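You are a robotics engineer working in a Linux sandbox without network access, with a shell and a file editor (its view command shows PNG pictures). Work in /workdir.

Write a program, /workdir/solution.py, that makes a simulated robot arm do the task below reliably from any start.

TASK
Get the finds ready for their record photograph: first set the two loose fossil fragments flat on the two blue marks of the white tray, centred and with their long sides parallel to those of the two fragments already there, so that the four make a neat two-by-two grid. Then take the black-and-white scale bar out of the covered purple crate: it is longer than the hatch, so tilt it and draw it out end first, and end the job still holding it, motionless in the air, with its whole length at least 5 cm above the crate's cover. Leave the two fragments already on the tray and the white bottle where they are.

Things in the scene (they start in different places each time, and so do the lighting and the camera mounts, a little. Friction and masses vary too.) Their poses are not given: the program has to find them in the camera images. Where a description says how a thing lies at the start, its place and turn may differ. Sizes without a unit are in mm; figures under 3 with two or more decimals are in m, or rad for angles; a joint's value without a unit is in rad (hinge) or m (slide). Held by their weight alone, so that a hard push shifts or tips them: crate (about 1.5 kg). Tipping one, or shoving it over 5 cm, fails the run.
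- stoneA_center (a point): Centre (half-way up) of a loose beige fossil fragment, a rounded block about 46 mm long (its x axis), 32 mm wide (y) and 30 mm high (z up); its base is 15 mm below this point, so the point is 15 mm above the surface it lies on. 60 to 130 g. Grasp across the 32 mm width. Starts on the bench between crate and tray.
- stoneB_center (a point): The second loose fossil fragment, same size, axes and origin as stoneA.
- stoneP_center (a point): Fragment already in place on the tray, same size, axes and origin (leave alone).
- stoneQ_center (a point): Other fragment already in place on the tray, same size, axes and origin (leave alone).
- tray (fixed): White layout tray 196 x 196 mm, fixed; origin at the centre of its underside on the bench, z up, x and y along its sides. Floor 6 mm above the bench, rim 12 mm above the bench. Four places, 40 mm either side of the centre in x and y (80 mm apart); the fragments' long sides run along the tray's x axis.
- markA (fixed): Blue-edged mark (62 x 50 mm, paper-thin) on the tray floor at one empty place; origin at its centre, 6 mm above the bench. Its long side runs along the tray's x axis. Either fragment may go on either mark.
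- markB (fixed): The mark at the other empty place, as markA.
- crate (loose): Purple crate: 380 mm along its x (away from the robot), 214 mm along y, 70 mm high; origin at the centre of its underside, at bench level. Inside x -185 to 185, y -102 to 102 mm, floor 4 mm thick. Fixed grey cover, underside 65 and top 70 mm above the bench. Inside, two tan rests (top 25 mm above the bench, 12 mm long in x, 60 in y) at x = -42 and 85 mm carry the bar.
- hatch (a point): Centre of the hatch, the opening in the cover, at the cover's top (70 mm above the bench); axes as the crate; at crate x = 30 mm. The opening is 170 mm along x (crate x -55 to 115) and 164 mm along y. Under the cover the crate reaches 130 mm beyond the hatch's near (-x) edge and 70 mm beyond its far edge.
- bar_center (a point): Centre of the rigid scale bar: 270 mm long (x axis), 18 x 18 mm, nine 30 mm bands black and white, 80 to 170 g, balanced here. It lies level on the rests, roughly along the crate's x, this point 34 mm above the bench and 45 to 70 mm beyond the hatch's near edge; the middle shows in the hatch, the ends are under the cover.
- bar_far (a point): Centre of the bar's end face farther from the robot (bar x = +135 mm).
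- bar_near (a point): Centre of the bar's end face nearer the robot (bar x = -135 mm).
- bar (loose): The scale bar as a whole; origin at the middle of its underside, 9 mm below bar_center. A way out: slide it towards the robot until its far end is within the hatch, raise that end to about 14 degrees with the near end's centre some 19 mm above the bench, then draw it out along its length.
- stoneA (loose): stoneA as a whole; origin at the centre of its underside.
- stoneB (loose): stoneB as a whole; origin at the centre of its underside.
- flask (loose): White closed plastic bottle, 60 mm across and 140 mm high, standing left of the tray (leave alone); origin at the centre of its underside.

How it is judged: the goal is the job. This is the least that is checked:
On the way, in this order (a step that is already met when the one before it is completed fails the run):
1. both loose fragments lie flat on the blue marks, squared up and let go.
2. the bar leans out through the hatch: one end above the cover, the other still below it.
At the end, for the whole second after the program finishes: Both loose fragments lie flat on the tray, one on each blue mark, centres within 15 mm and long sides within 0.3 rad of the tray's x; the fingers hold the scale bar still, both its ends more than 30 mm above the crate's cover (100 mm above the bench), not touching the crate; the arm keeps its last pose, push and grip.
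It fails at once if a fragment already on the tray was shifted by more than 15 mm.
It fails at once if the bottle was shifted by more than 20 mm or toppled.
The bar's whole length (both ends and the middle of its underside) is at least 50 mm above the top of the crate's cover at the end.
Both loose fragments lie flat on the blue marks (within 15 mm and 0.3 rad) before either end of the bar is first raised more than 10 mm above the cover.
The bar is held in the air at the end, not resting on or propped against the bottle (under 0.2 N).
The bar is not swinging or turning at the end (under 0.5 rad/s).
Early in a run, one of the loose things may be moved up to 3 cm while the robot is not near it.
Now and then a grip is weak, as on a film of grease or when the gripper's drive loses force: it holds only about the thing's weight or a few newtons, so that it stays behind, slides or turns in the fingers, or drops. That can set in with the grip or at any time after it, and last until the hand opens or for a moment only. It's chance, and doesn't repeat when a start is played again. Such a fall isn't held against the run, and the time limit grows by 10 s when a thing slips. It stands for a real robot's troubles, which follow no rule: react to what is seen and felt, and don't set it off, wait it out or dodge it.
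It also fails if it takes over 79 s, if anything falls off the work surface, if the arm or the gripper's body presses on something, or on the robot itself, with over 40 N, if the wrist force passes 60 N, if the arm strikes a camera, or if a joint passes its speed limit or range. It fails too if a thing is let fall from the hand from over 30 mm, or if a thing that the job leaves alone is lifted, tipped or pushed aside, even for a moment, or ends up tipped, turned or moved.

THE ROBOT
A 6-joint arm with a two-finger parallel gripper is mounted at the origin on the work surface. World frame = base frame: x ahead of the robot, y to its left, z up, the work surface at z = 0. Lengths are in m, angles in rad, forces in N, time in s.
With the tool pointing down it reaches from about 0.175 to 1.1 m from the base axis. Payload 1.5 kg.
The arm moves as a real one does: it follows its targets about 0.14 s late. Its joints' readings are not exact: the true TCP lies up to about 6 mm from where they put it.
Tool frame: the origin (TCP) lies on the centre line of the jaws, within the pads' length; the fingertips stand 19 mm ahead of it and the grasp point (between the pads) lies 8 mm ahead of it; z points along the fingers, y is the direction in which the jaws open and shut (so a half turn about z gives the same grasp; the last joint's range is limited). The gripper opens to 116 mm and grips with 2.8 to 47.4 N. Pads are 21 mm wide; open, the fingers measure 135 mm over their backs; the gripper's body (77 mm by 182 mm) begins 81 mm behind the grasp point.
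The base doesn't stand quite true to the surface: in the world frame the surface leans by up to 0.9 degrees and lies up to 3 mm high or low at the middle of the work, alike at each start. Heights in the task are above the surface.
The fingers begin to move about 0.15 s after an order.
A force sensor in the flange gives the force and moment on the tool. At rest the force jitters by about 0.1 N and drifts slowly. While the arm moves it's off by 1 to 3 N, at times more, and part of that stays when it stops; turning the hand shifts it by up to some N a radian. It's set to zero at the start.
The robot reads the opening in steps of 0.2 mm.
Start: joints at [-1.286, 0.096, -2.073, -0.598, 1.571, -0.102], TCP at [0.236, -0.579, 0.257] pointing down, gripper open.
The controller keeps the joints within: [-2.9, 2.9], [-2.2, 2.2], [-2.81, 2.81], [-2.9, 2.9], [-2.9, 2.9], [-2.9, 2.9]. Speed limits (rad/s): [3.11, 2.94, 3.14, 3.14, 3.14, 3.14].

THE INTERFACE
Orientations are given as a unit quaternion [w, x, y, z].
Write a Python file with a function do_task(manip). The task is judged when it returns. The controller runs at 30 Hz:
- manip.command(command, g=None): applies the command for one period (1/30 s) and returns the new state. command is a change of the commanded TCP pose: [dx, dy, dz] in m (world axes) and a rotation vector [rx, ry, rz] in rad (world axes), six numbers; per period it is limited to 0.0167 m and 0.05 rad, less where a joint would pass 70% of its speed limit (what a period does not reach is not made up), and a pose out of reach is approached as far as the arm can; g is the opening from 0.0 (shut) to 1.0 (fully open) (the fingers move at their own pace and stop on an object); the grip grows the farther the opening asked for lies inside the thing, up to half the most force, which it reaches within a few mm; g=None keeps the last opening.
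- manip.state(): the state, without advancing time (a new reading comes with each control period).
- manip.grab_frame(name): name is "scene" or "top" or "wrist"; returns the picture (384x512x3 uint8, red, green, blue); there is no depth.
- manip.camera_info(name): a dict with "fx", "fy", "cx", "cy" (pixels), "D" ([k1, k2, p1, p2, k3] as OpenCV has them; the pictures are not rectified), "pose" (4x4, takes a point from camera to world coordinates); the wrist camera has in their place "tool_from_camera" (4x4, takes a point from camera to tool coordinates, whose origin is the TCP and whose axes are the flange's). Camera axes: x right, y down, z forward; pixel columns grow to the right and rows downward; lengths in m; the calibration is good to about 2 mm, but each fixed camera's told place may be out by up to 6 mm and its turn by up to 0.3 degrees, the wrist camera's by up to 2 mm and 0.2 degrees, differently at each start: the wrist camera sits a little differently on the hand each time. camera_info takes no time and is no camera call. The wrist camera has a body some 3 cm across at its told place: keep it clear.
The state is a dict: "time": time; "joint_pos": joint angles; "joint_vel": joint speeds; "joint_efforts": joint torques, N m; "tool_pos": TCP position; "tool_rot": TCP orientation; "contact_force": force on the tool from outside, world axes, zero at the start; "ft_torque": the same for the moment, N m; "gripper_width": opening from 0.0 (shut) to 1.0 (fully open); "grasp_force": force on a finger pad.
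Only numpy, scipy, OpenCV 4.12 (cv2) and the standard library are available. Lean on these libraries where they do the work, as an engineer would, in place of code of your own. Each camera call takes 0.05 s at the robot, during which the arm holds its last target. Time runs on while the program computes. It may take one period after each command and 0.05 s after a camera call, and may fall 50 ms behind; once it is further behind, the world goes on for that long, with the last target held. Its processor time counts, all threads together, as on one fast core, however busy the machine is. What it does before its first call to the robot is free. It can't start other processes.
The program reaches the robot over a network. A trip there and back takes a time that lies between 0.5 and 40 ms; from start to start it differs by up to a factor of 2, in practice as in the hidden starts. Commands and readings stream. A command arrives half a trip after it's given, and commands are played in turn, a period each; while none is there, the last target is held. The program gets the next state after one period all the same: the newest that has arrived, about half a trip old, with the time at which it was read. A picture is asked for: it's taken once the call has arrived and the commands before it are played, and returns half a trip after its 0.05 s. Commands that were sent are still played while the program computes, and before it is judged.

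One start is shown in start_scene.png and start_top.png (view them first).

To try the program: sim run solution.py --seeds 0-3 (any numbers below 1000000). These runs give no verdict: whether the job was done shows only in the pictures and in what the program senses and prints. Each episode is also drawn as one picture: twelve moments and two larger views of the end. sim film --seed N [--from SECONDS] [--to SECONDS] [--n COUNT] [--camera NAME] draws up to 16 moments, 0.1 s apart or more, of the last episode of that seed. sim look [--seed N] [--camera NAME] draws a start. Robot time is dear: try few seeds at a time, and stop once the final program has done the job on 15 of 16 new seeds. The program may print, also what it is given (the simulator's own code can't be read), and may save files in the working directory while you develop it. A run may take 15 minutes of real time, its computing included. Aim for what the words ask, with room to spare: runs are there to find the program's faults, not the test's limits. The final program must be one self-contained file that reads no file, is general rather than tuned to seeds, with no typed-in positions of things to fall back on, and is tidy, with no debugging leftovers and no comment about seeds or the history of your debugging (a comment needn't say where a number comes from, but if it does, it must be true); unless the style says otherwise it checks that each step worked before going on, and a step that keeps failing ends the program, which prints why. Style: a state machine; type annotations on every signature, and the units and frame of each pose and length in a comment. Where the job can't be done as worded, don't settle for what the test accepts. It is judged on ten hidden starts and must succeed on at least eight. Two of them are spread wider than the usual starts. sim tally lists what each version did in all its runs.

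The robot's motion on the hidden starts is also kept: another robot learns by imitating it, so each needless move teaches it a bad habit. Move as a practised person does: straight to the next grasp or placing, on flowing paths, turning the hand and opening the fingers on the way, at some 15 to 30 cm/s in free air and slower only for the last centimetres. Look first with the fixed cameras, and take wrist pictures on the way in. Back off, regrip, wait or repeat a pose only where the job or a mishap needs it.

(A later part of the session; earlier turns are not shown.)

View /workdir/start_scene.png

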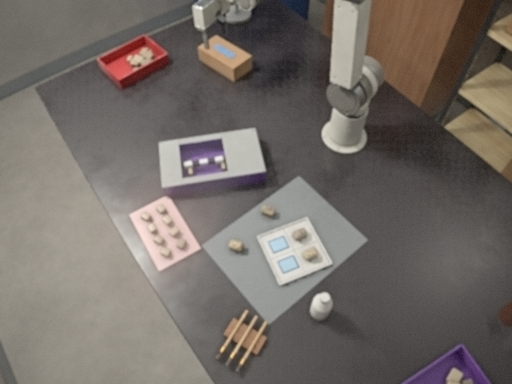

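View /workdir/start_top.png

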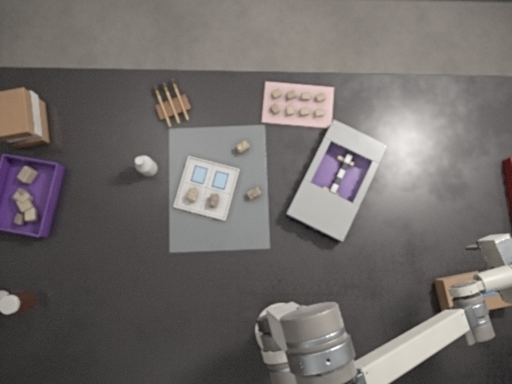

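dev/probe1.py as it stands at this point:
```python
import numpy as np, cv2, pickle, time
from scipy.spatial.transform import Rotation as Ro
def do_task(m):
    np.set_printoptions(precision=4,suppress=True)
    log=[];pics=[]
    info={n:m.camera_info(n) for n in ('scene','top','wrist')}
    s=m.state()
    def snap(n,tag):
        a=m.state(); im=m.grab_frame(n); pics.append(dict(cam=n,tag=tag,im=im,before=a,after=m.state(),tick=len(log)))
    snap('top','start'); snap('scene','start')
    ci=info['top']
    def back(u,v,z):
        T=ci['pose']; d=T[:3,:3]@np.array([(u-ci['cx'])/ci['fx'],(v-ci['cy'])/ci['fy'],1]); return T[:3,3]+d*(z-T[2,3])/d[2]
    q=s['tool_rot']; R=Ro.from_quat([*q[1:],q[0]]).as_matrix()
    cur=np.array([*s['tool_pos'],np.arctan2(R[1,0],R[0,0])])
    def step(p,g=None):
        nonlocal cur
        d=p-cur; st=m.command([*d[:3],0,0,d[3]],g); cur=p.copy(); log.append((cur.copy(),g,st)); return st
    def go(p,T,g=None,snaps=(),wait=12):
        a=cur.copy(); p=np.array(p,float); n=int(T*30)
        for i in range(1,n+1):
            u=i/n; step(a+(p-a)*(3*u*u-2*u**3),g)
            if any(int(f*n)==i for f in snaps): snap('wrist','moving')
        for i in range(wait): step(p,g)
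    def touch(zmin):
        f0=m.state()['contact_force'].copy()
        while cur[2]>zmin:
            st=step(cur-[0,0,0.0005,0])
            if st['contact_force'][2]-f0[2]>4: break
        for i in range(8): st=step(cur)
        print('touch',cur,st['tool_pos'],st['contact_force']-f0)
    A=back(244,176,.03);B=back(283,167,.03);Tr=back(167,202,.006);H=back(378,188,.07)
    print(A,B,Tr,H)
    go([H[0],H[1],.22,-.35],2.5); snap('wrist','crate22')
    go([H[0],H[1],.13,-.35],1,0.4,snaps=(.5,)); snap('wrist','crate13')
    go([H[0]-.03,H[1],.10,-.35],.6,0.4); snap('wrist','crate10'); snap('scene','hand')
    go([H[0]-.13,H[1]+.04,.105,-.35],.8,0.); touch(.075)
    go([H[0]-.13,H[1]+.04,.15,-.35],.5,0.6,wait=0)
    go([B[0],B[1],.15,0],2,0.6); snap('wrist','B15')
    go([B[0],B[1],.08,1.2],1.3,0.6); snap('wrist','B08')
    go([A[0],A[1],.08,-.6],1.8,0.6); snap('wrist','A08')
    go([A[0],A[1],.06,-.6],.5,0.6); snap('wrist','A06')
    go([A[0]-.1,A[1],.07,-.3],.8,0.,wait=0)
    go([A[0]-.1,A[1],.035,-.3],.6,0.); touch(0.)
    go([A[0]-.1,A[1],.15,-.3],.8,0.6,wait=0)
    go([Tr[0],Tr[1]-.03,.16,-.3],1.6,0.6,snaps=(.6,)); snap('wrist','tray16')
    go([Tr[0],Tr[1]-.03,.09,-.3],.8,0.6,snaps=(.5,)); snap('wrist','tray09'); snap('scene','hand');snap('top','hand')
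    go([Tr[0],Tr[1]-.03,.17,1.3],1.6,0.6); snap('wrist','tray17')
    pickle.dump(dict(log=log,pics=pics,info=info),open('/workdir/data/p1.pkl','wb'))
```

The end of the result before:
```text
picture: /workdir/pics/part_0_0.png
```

```bash
cd /workdir; python3 - <<'E'
s=open('dev/probe1.py').read()
a=s.index("    def touch"); 
s=s[:a]+'''    def touch(zmin):
        f0=m.state()['contact_force'].copy()
        while cur[2]>zmin:
            st=step(cur-[0,0,0.0002,0])
            if st['contact_force'][2]-f0[2]>2: break
        print('touch',len(log),cur,st['tool_pos'],st['contact_force']-f0)
        step(cur+[0,0,.003,0])
    def save(): pickle.dump(dict(log=log,pics=pics,info=info),open('/workdir/data/p1.pkl','wb'))
    A=back(244,176,.03);B=back(283,167,.03);Tr=back(167,202,.006);H=back(378,188,.07)
    go([H[0],H[1],.22,-.35],2.2); snap('wrist','crate22')
    go([H[0],H[1],.13,-.35],.8,0.4,snaps=(.5,)); snap('wrist','crate13')
    go([H[0]-.03,H[1],.11,-.35],.5,0.4); snap('wrist','crate11'); snap('scene','hand')
    go([H[0]-.03,H[1],.15,-.35],.4,0.6,wait=0)
    go([B[0],B[1],.15,0],1.8,0.6,snaps=(.7,)); snap('wrist','B15')
    go([B[0],B[1],.08,1.2],1.3,0.6,snaps=(.5,)); snap('wrist','B08')
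    go([A[0],A[1],.08,-.6],1.9,0.6); snap('wrist','A08'); save()
    go([A[0]-.1,A[1],.07,-.3],.8,0.3,wait=0)
    go([A[0]-.1,A[1],.032,-.3],.6,0.3); touch(0.); save()
    go([A[0]-.1,A[1],.15,-.3],.8,0.6,wait=0)
    go([Tr[0],Tr[1]-.03,.16,-.3],1.6,0.6,snaps=(.6,)); snap('wrist','tray16')
    go([Tr[0],Tr[1]-.03,.09,-.3],.8,0.6,snaps=(.5,)); snap('wrist','tray09'); snap('scene','hand')
    go([Tr[0],Tr[1]-.0,.2,1.3],1.7,0.6); snap('wrist','tray20')
    save()
'''
open('dev/probe1.py','w').write(s)
E
sim run dev/probe1.py --seeds 0; cat > dev/show.py <<'E'
import pickle,cv2,numpy as np,sys
d=pickle.load(open(sys.argv[1],'rb'))
ims=[]
for p in d['pics']:
    im=p['im'][...,::-1].copy(); cv2.putText(im,p['tag'],(5,20),0,.6,(0,255,255)); ims.append(im); print(p['tag'],p['before']['time'],p['after']['time'],d['log'][min(p['tick'],len(d['log'])-1)][2]['time'])
while len(ims)%4: ims.append(im*0)
cv2.imwrite('m.png',np.vstack([np.hstack(ims[i:i+4]) for i in range(0,len(ims),4)]))
E
python3 dev/show.py data/p1.pkl
```

View /workdir/m.png

```text
seed 0: ran (23.09 s)
  peaks (forces smoothed over 0.04 s; joint_speed as a share of its limit): {'wrist_N': 18.08, 'joint_speed': 0.51}
  printed:
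    touch 441 [ 0.4367  0.1384  0.0224 -0.3   ] [0.4369 0.1379 0.024 ] [-1.5186 -0.0675  3.0658]
seed 0 drawn, picture: /workdir/pics/film_3_0.png
1 run
start 0.0 0.05 0.1417
start 0.05 0.1083 0.1417
crate22 2.7083 2.7583 2.7917
moving 3.1583 3.2167 3.25
crate13 4.0167 4.0667 4.1
crate11 4.9667 5.0167 5.1083
hand 5.0167 5.075 5.1083
moving 6.7083 6.7583 6.7917
B15 7.725 7.7833 7.8167
moving 8.4167 8.4667 8.5
B08 9.5333 9.5917 9.625
A08 11.8917 11.9417 11.975
moving 17.1083 17.1583 17.1917
tray16 18.225 18.2833 18.3167
moving 18.6833 18.7333 18.7667
tray09 19.5333 19.5917 19.675
hand 19.5917 19.6417 19.675
tray20 21.7417 21.7917 21.7417
```

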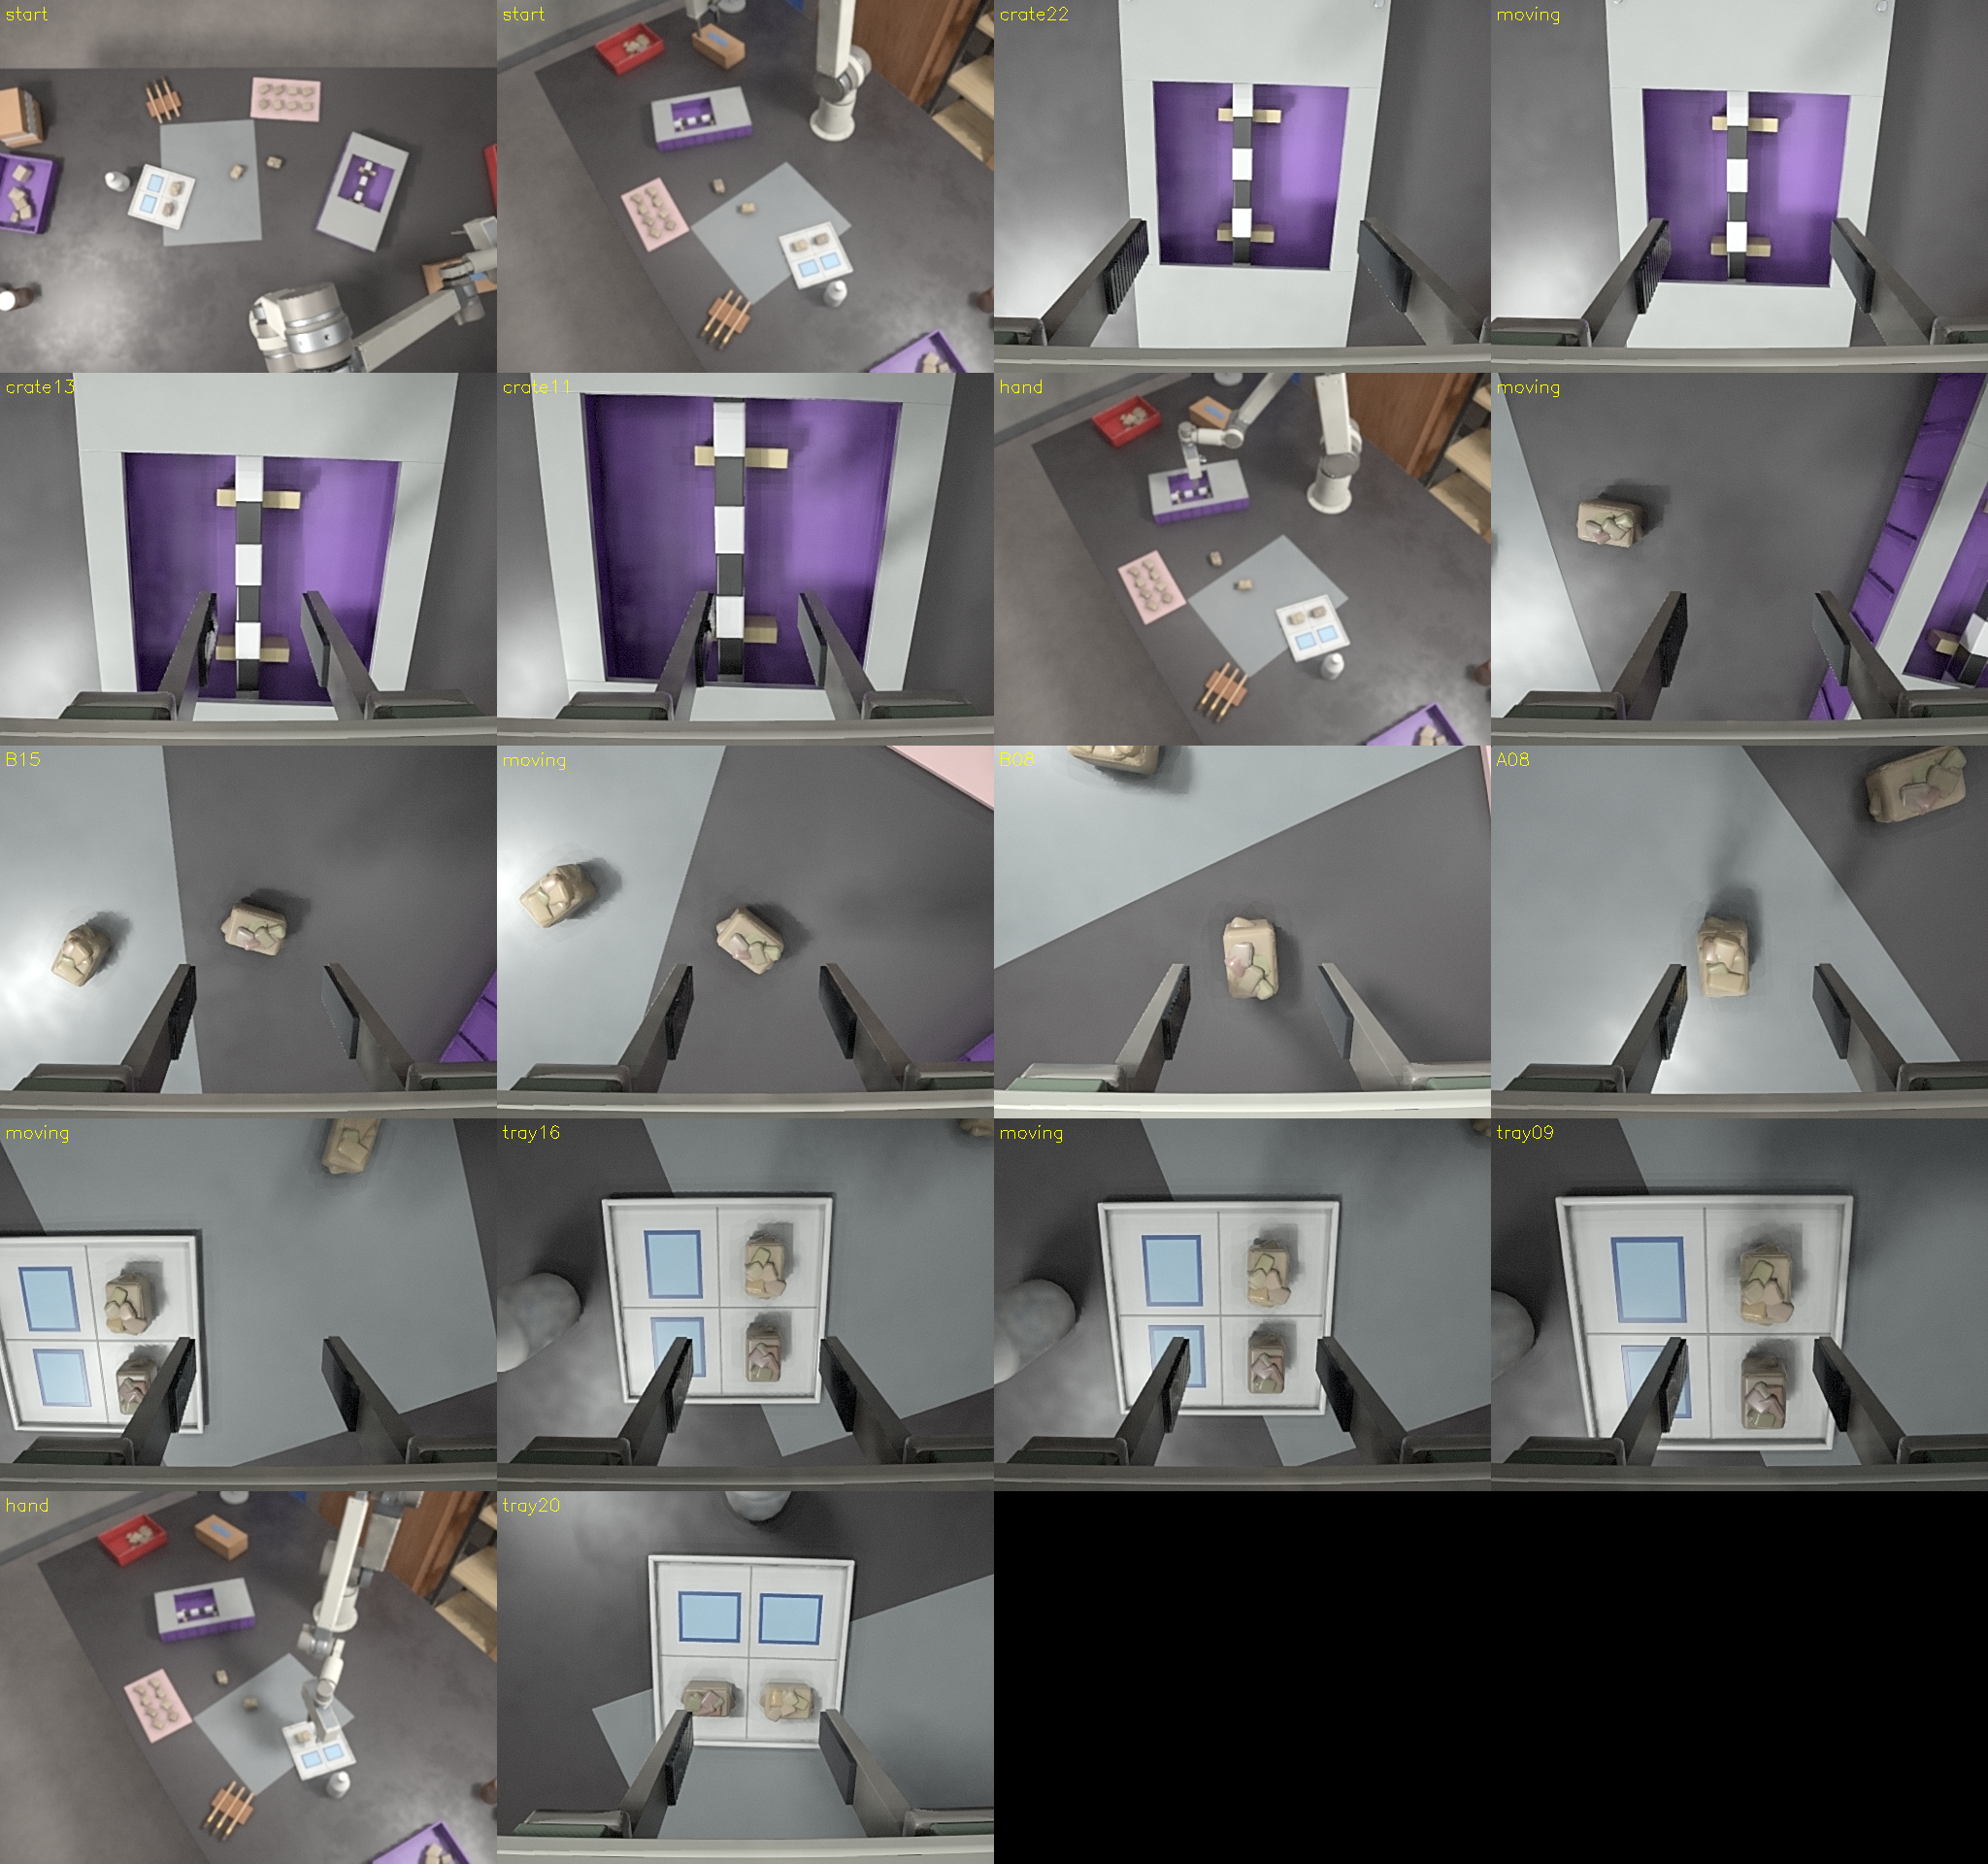

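```bash
cd /workdir; cat > dev/dyn.py <<'E'
import pickle,cv2,numpy as np
np.set_printoptions(precision=2,suppress=True,linewidth=200)
d=pickle.load(open('data/p1.pkl','rb'))
L=d['log']
C=np.array([l[0] for l in L]);P=np.array([l[2]['tool_pos'] for l in L]);F=np.array([l[2]['contact_force'] for l in L]);M=np.array([l[2]['ft_torque'] for l in L])
for i in list(range(0,125,3))+list(range(405,455)): print(i,round(L[i][2]['time'],3),C[i,:3]*1e3,(P[i]-C[i,:3])*1e3,F[i],M[i]*10,round(L[i][2]['gripper_width'],3),L[i][1])
# FIR fit
dC=np.diff(C[:,:3],axis=0);dP=np.diff(P,axis=0);n=14
A=np.stack([dC[n-k:len(dC)-k].ravel() for k in range(n)],1); h=np.linalg.lstsq(A,dP[n:].ravel(),rcond=None)[0];print(h,(h*np.arange(n)).sum())
for p in d['pics']:
    if p['tag']!='moving' and p['tick']: i=p['tick']-1; print(p['tag'],(p['after']['tool_pos']-C[i,:3])*1e3,p['after']['contact_force'],p['after']['ft_torque']*10)
pp={p['tag']:p['im'][...,::-1] for p in d['pics']}
z=lambda im,x,y,w,k:cv2.resize(im[y-w:y+w,x-w:x+w],None,fx=k,fy=k,interpolation=cv2.INTER_CUBIC)
cv2.imwrite('m.png',np.vstack([np.hstack([z(pp['B08'],265,220,60,4),z(pp['A08'],240,215,60,4),z(pp['B15'],262,190,60,4)]),np.hstack([z(pp['start'],349,302,24,10),z(d['pics'][0]['im'][...,::-1],121,187,24,10),z(pp['tray09'],160,160,60,4)])]))
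E
python3 dev/dyn.py
```

View /workdir/m.png

```text
0 0.142 [ 236.35 -578.02  256.67] [-0.17 -0.16  0.01] [0.2  0.14 0.02] [ 0.05 -0.03 -0.05] 0.999 None
3 0.242 [ 238.8  -575.57  256.3 ] [-2.62 -2.61  0.37] [-0.01  0.    0.04] [ 0.07 -0.03  0.06] 0.999 None
6 0.342 [ 243.95 -570.43  255.54] [-7.03 -7.47  1.56] [-0.82  0.01  0.09] [-0.13  0.37 -0.07] 0.999 None
9 0.442 [ 251.52 -562.87  254.42] [-10.06 -12.62   4.42] [-0.79 -0.82  0.54] [-0.41  0.48 -0.01] 0.999 None
12 0.542 [ 261.23 -553.18  252.98] [-12.39 -15.31   5.18] [-1.06 -0.37 -0.72] [-0.33  0.4  -0.01] 0.999 None
15 0.642 [ 272.8  -541.63  251.27] [-14.69 -16.26   4.16] [-1.1   0.69  0.3 ] [-0.03  0.53  0.06] 0.999 None
18 0.742 [ 285.95 -528.5   249.32] [-16.66 -17.55   3.67] [-2.2  -0.45 -0.3 ] [-0.    0.51 -0.1 ] 0.999 None
21 0.842 [ 300.4  -514.07  247.18] [-18.3  -19.15   3.8 ] [-1.37 -0.7  -0.08] [-0.08  0.59  0.1 ] 0.999 None
24 0.942 [ 315.88 -498.61  244.89] [-19.7  -20.58   4.01] [-2.01 -1.15 -0.58] [-0.13  0.51  0.11] 0.999 None
27 1.042 [ 332.1  -482.42  242.48] [-20.81 -21.66   4.18] [-1.71  0.39  0.53] [0.01 0.6  0.12] 0.999 None
30 1.142 [ 348.79 -465.75  240.01] [-21.62 -22.4    4.31] [-1.89  0.38 -0.01] [-0.11  0.71  0.05] 0.999 None
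33 1.242 [ 365.67 -448.91  237.51] [-22.04 -22.75   4.39] [-3.11  0.5  -0.16] [-0.06  0.93  0.11] 0.999 None
36 1.342 [ 382.45 -432.15  235.03] [-22.1  -22.71   4.37] [-3.07  0.19 -1.25] [0.02 0.91 0.11] 0.999 None
39 1.442 [ 398.85 -415.77  232.6 ] [-21.76 -22.27   4.32] [-2.9  -1.18 -0.33] [-0.09  0.81  0.23] 0.999 None
42 1.542 [ 414.61 -400.04  230.26] [-21.06 -21.46   4.81] [-3.55  0.38 -0.29] [-0.04  1.23  0.31] 0.999 None
45 1.642 [ 429.44 -385.23  228.07] [-19.87 -20.35   6.33] [-2.93 -0.45  1.15] [-0.16  0.98  0.16] 0.999 None
48 1.742 [ 443.05 -371.64  226.05] [-18.19 -18.94   7.85] [-3.45 -0.15  0.25] [-0.02  1.15  0.21] 0.999 None
51 1.842 [ 455.18 -359.53  224.25] [-16.5  -16.74   7.53] [-3.9  -0.65 -0.23] [-0.12  1.31  0.24] 0.999 None
54 1.942 [ 465.54 -349.19  222.72] [-14.92 -13.67   6.07] [-3.22 -0.64 -0.25] [-0.04  1.3   0.46] 0.999 None
57 2.042 [ 473.85 -340.89  221.49] [-13.42 -10.1    3.34] [-3.72 -0.62 -0.22] [-0.06  1.25  0.43] 0.999 None
60 2.142 [ 479.84 -334.91  220.6 ] [-11.54  -6.49   0.16] [-4.95 -0.05 -0.3 ] [0.07 1.38 0.42] 0.999 None
63 2.242 [ 483.22 -331.53  220.1 ] [-7.49 -4.15 -0.26] [-4.67 -1.16  0.06] [-0.11  1.32  0.37] 0.999 None
66 2.342 [ 483.89 -330.87  220.  ] [-2.86 -1.77  0.26] [-4.31 -0.62 -0.22] [-0.16  1.3   0.2 ] 0.999 None
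69 2.442 [ 483.89 -330.87  220.  ] [-0.75 -0.62  0.52] [-4.92 -0.81 -0.37] [-0.29  1.54  0.27] 0.999 None
72 2.542 [ 483.89 -330.87  220.  ] [-0.4  -0.56  0.62] [-5.14 -1.28 -0.39] [-0.35  1.6   0.35] 0.999 None
75 2.642 [ 483.89 -330.87  220.  ] [-0.32 -0.61  0.7 ] [-4.9  -1.04 -0.51] [-0.23  1.57  0.34] 0.999 None
78 2.792 [ 483.89 -330.87  219.54] [-0.21 -0.72  1.24] [-4.84 -0.92 -0.34] [-0.22  1.65  0.41] 0.999 0.4
81 2.892 [ 483.89 -330.87  213.33] [ 0.12 -0.99  7.26] [-4.99 -1.44 -0.  ] [-0.15  1.71  0.34] 0.999 0.4
84 2.992 [ 483.89 -330.87  201.5 ] [ 1.85 -2.48 17.12] [-5.08 -1.19  0.24] [-0.13  1.68  0.39] 0.946 0.4
87 3.092 [ 483.89 -330.87  186.15] [ 4.15 -4.08 25.27] [-4.31 -0.19  1.25] [-0.41  1.41  0.41] 0.842 0.4
90 3.25 [ 483.89 -330.87  169.39] [ 2.74 -2.45 17.15] [-4.47 -1.34 -0.09] [-0.17  1.5   0.41] 0.663 0.4
93 3.35 [ 483.89 -330.87  153.33] [ 1.91 -1.73 21.02] [-4.99 -1.67  0.64] [-0.14  1.55  0.32] 0.55 0.4
96 3.45 [ 483.89 -330.87  140.09] [ 2.24 -2.03 21.45] [-4.96 -1.01  0.9 ] [-0.2   1.48  0.34] 0.439 0.4
99 3.55 [ 483.89 -330.87  131.77] [ 1.87 -1.7  15.55] [-4.38 -1.55 -0.69] [-0.17  1.5   0.34] 0.405 0.4
102 3.65 [ 483.89 -330.87  130.  ] [ 1.07 -1.02  6.25] [-4.98 -1.02 -0.75] [-0.29  1.41  0.29] 0.401 0.4
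105 3.75 [ 483.89 -330.87  130.  ] [ 0.38 -0.43  1.32] [-4.66 -0.85 -0.79] [-0.13  1.57  0.4 ] 0.399 0.4
108 3.85 [ 483.89 -330.87  130.  ] [ 0.58 -0.61  1.17] [-4.76 -1.07  0.07] [-0.21  1.61  0.31] 0.399 0.4
111 3.95 [ 483.89 -330.87  130.  ] [ 0.74 -0.74  1.33] [-4.73 -0.96 -0.03] [-0.33  1.47  0.39] 0.399 0.4
114 4.1 [ 483.51 -330.87  129.75] [ 1.15 -0.76  1.62] [-4.77 -1.21  0.15] [-0.18  1.5   0.35] 0.399 0.4
117 4.2 [ 478.63 -330.87  126.49] [ 5.45 -0.26  4.28] [-4.48 -1.13  0.41] [-0.23  1.36  0.38] 0.399 0.4
120 4.3 [ 470.39 -330.87  121.  ] [11.57  1.2   7.83] [-3.89 -1.11  0.41] [-0.28  1.02  0.37] 0.399 0.4
123 4.4 [ 461.67 -330.87  115.19] [13.7   1.84  9.34] [-4.92 -0.68  0.25] [-0.16  1.38  0.38] 0.399 0.4
405 14.175 [436.75 138.35  29.4 ] [ 0.14 -0.47  1.78] [-5.3  -0.86  0.13] [-0.15  1.69  0.42] 0.301 None
406 14.208 [436.75 138.35  29.2 ] [ 0.11 -0.47  1.71] [-5.05 -1.15  0.38] [-0.1   1.61  0.42] 0.301 None
407 14.242 [436.75 138.35  29.  ] [ 0.07 -0.48  1.65] [-5.12 -1.06  0.24] [-0.07  1.58  0.36] 0.301 None
408 14.275 [436.75 138.35  28.8 ] [ 0.06 -0.48  1.61] [-5.14 -1.23  0.21] [-0.19  1.67  0.44] 0.301 None
409 14.308 [436.75 138.35  28.6 ] [ 0.07 -0.47  1.6 ] [-5.15 -1.12  0.23] [-0.33  1.63  0.42] 0.301 None
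410 14.342 [436.75 138.35  28.4 ] [ 0.08 -0.48  1.59] [-5.31 -1.21  0.17] [-0.21  1.61  0.29] 0.301 None
411 14.375 [436.75 138.35  28.2 ] [ 0.1  -0.47  1.59] [-5.17 -1.23  0.36] [-0.27  1.66  0.46] 0.301 None
412 14.408 [436.75 138.35  28.  ] [ 0.11 -0.47  1.58] [-5.09 -1.15  0.23] [-0.27  1.49  0.4 ] 0.301 None
413 14.442 [436.75 138.35  27.8 ] [ 0.12 -0.47  1.59] [-4.97 -1.15  0.02] [-0.31  1.7   0.3 ] 0.301 None
414 14.475 [436.75 138.35  27.6 ] [ 0.14 -0.46  1.6 ] [-4.99 -1.29  0.26] [-0.24  1.47  0.48] 0.301 None
415 14.508 [436.75 138.35  27.4 ] [ 0.13 -0.47  1.59] [-5.03 -1.    0.5 ] [-0.31  1.73  0.35] 0.301 None
416 14.542 [436.75 138.35  27.2 ] [ 0.14 -0.47  1.59] [-5.09 -1.38  0.19] [-0.15  1.6   0.32] 0.301 None
417 14.575 [436.75 138.35  27.  ] [ 0.14 -0.47  1.59] [-5.05 -1.34  0.38] [-0.31  1.52  0.48] 0.301 None
418 14.608 [436.75 138.35  26.8 ] [ 0.16 -0.46  1.6 ] [-5.08 -1.39  0.25] [-0.32  1.53  0.28] 0.301 None
419 14.642 [436.75 138.35  26.6 ] [ 0.15 -0.47  1.6 ] [-5.1  -1.52 -0.11] [-0.16  1.51  0.34] 0.301 None
420 14.675 [436.75 138.35  26.4 ] [ 0.15 -0.45  1.6 ] [-4.96 -1.23 -0.05] [-0.33  1.62  0.2 ] 0.301 None
421 14.708 [436.75 138.35  26.2 ] [ 0.15 -0.47  1.59] [-4.92 -1.25  0.08] [-0.35  1.61  0.29] 0.301 None
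422 14.742 [436.75 138.35  26.  ] [ 0.15 -0.47  1.6 ] [-5.04 -1.31 -0.21] [-0.34  1.67  0.32] 0.301 None
423 14.775 [436.75 138.35  25.8 ] [ 0.14 -0.46  1.59] [-4.81 -1.26  0.12] [-0.29  1.47  0.26] 0.301 None
424 14.808 [436.75 138.35  25.6 ] [ 0.14 -0.46  1.59] [-4.69 -1.05  0.24] [-0.31  1.59  0.25] 0.301 None
425 14.842 [436.75 138.35  25.4 ] [ 0.15 -0.47  1.59] [-5.12 -1.36 -0.  ] [-0.28  1.57  0.41] 0.301 None
426 14.875 [436.75 138.35  25.2 ] [ 0.15 -0.46  1.6 ] [-4.91 -1.34  0.02] [-0.13  1.42  0.33] 0.301 None
427 14.908 [436.75 138.35  25.  ] [ 0.15 -0.47  1.59] [-5.12 -1.26 -0.02] [-0.36  1.56  0.39] 0.301 None
428 14.942 [436.75 138.35  24.8 ] [ 0.15 -0.46  1.59] [-5.07 -1.55  0.08] [-0.33  1.5   0.33] 0.301 None
429 14.975 [436.75 138.35  24.6 ] [ 0.15 -0.46  1.59] [-4.98 -1.11  0.08] [-0.34  1.56  0.24] 0.301 None
430 15.008 [436.75 138.35  24.4 ] [ 0.15 -0.47  1.59] [-5.25 -1.25  0.19] [-0.4   1.61  0.37] 0.301 None
431 15.042 [436.75 138.35  24.2 ] [ 0.13 -0.47  1.58] [-5.23 -1.23 -0.02] [-0.16  1.45  0.54] 0.301 None
432 15.075 [436.75 138.35  24.  ] [ 0.15 -0.46  1.59] [-5.04 -1.23  0.33] [-0.31  1.51  0.38] 0.301 None
433 15.108 [436.75 138.35  23.8 ] [ 0.14 -0.47  1.58] [-4.86 -1.05  0.06] [-0.3   1.58  0.24] 0.301 None
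434 15.142 [436.75 138.35  23.6 ] [ 0.15 -0.48  1.59] [-5.3  -1.04  0.07] [-0.31  1.61  0.34] 0.301 None
435 15.175 [436.75 138.35  23.4 ] [ 0.15 -0.47  1.59] [-5.09 -1.16  0.44] [-0.23  1.69  0.29] 0.301 None
436 15.208 [436.75 138.35  23.2 ] [ 0.15 -0.47  1.59] [-5.2  -1.38  0.15] [-0.23  1.66  0.24] 0.301 None
437 15.242 [436.75 138.35  23.  ] [ 0.13 -0.47  1.58] [-4.72 -1.09  0.2 ] [-0.33  1.49  0.41] 0.301 None
438 15.275 [436.75 138.35  22.8 ] [ 0.14 -0.45  1.59] [-4.88 -1.39  0.21] [-0.33  1.76  0.4 ] 0.301 None
439 15.308 [436.75 138.35  22.6 ] [ 0.14 -0.48  1.59] [-5.15 -1.27  0.19] [-0.31  1.31  0.28] 0.301 None
440 15.342 [436.75 138.35  22.4 ] [ 0.17 -0.47  1.61] [-6.43 -1.31  3.19] [-1.06  4.45  0.14] 0.301 None
441 15.375 [436.75 138.35  25.4 ] [ 0.2  -0.47 -1.48] [-13.85  -1.84  15.68] [-5.08 21.71 -1.69] 0.301 None
442 15.408 [436.75 138.35  26.03] [ 0.21 -0.45 -2.11] [-15.64  -2.14  16.66] [-5.64 25.67 -2.19] 0.301 0.6
443 15.442 [436.75 138.35  27.85] [ 0.21 -0.46 -3.93] [-15.78  -1.85  16.64] [-5.45 25.29 -2.04] 0.301 0.6
444 15.475 [436.75 138.35  30.75] [ 0.3  -0.44 -6.66] [-6.82 -1.65 -0.13] [-0.74  3.8   0.29] 0.301 0.6
445 15.508 [436.75 138.35  34.63] [ 0.56 -0.4  -9.87] [-5.44 -1.36 -0.16] [-0.17  1.83  0.29] 0.301 0.6
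446 15.542 [436.75 138.35  39.37] [  0.47  -0.41 -13.64] [-4.83 -1.46 -0.29] [-0.22  1.25  0.21] 0.305 0.6
447 15.575 [436.75 138.35  44.87] [  0.17  -0.47 -17.54] [-5.17 -1.85 -0.71] [-0.31  1.62  0.3 ] 0.324 0.6
448 15.608 [436.75 138.35  51.02] [  0.16  -0.47 -20.98] [-4.76 -1.41 -1.25] [-0.42  1.71  0.34] 0.354 0.6
449 15.642 [436.75 138.35  57.7 ] [  0.6   -0.39 -23.78] [-4.1  -1.67 -1.28] [-0.21  1.5   0.33] 0.388 0.6
450 15.675 [436.75 138.35  64.82] [  1.25  -0.29 -26.04] [-3.94 -1.32 -1.02] [-0.12  1.53  0.16] 0.423 0.6
451 15.708 [436.75 138.35  72.27] [  1.9   -0.18 -27.88] [-4.15 -1.1  -0.01] [-0.21  1.44  0.22] 0.458 0.6
452 15.742 [436.75 138.35  79.93] [  2.45  -0.09 -29.32] [-3.8  -1.15 -0.31] [-0.26  1.5   0.52] 0.497 0.6
453 15.775 [436.75 138.35  87.7 ] [  2.86  -0.02 -30.36] [-4.58 -0.73 -0.88] [-0.21  1.54  0.4 ] 0.534 0.6
454 15.808 [436.75 138.35  95.47] [  3.09   0.02 -31.04] [-4.84 -1.29 -0.21] [-0.33  1.44  0.53] 0.566 0.6
[ 0.07 -0.    0.01  0.11  0.27  0.27  0.2   0.12  0.05  0.01 -0.   -0.05 -0.23  0.15] 4.095037229477651
crate22 [-0.23 -0.7   0.77] [-4.92 -1.   -0.41] [-0.3   1.58  0.34]
crate13 [ 0.77 -0.77  1.36] [-4.82 -0.82  0.42] [-0.24  1.55  0.25]
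crate11 [ 0.08 -0.31  0.73] [-4.73 -0.97  0.03] [-0.19  1.41  0.32]
hand [ 0.08 -0.31  0.73] [-4.51 -1.   -0.15] [-0.21  1.52  0.32]
B15 [-0.11 -0.88  0.8 ] [-5.84 -2.5  -0.53] [-0.7   1.87  0.39]
B08 [ 0.62 -0.29  1.06] [-5.6  -9.27  0.03] [-2.85  1.91  1.11]
A08 [-0.2  -0.46  0.24] [-3.09 -0.09 -0.32] [0.01 0.94 0.22]
tray16 [ 0.04 -0.99  0.69] [-4.49 -1.39 -0.14] [-0.23  1.53  0.28]
tray09 [ 0.12 -0.23  0.86] [-5.11 -1.15 -0.09] [-0.31  1.59  0.28]
hand [ 0.11 -0.23  0.86] [-5.11 -0.89  0.12] [-0.15  1.6   0.47]
tray20 [-0.18 -0.79 -0.18] [-5.44 -9.16 -0.3 ] [-2.88  1.83  1.05]
```

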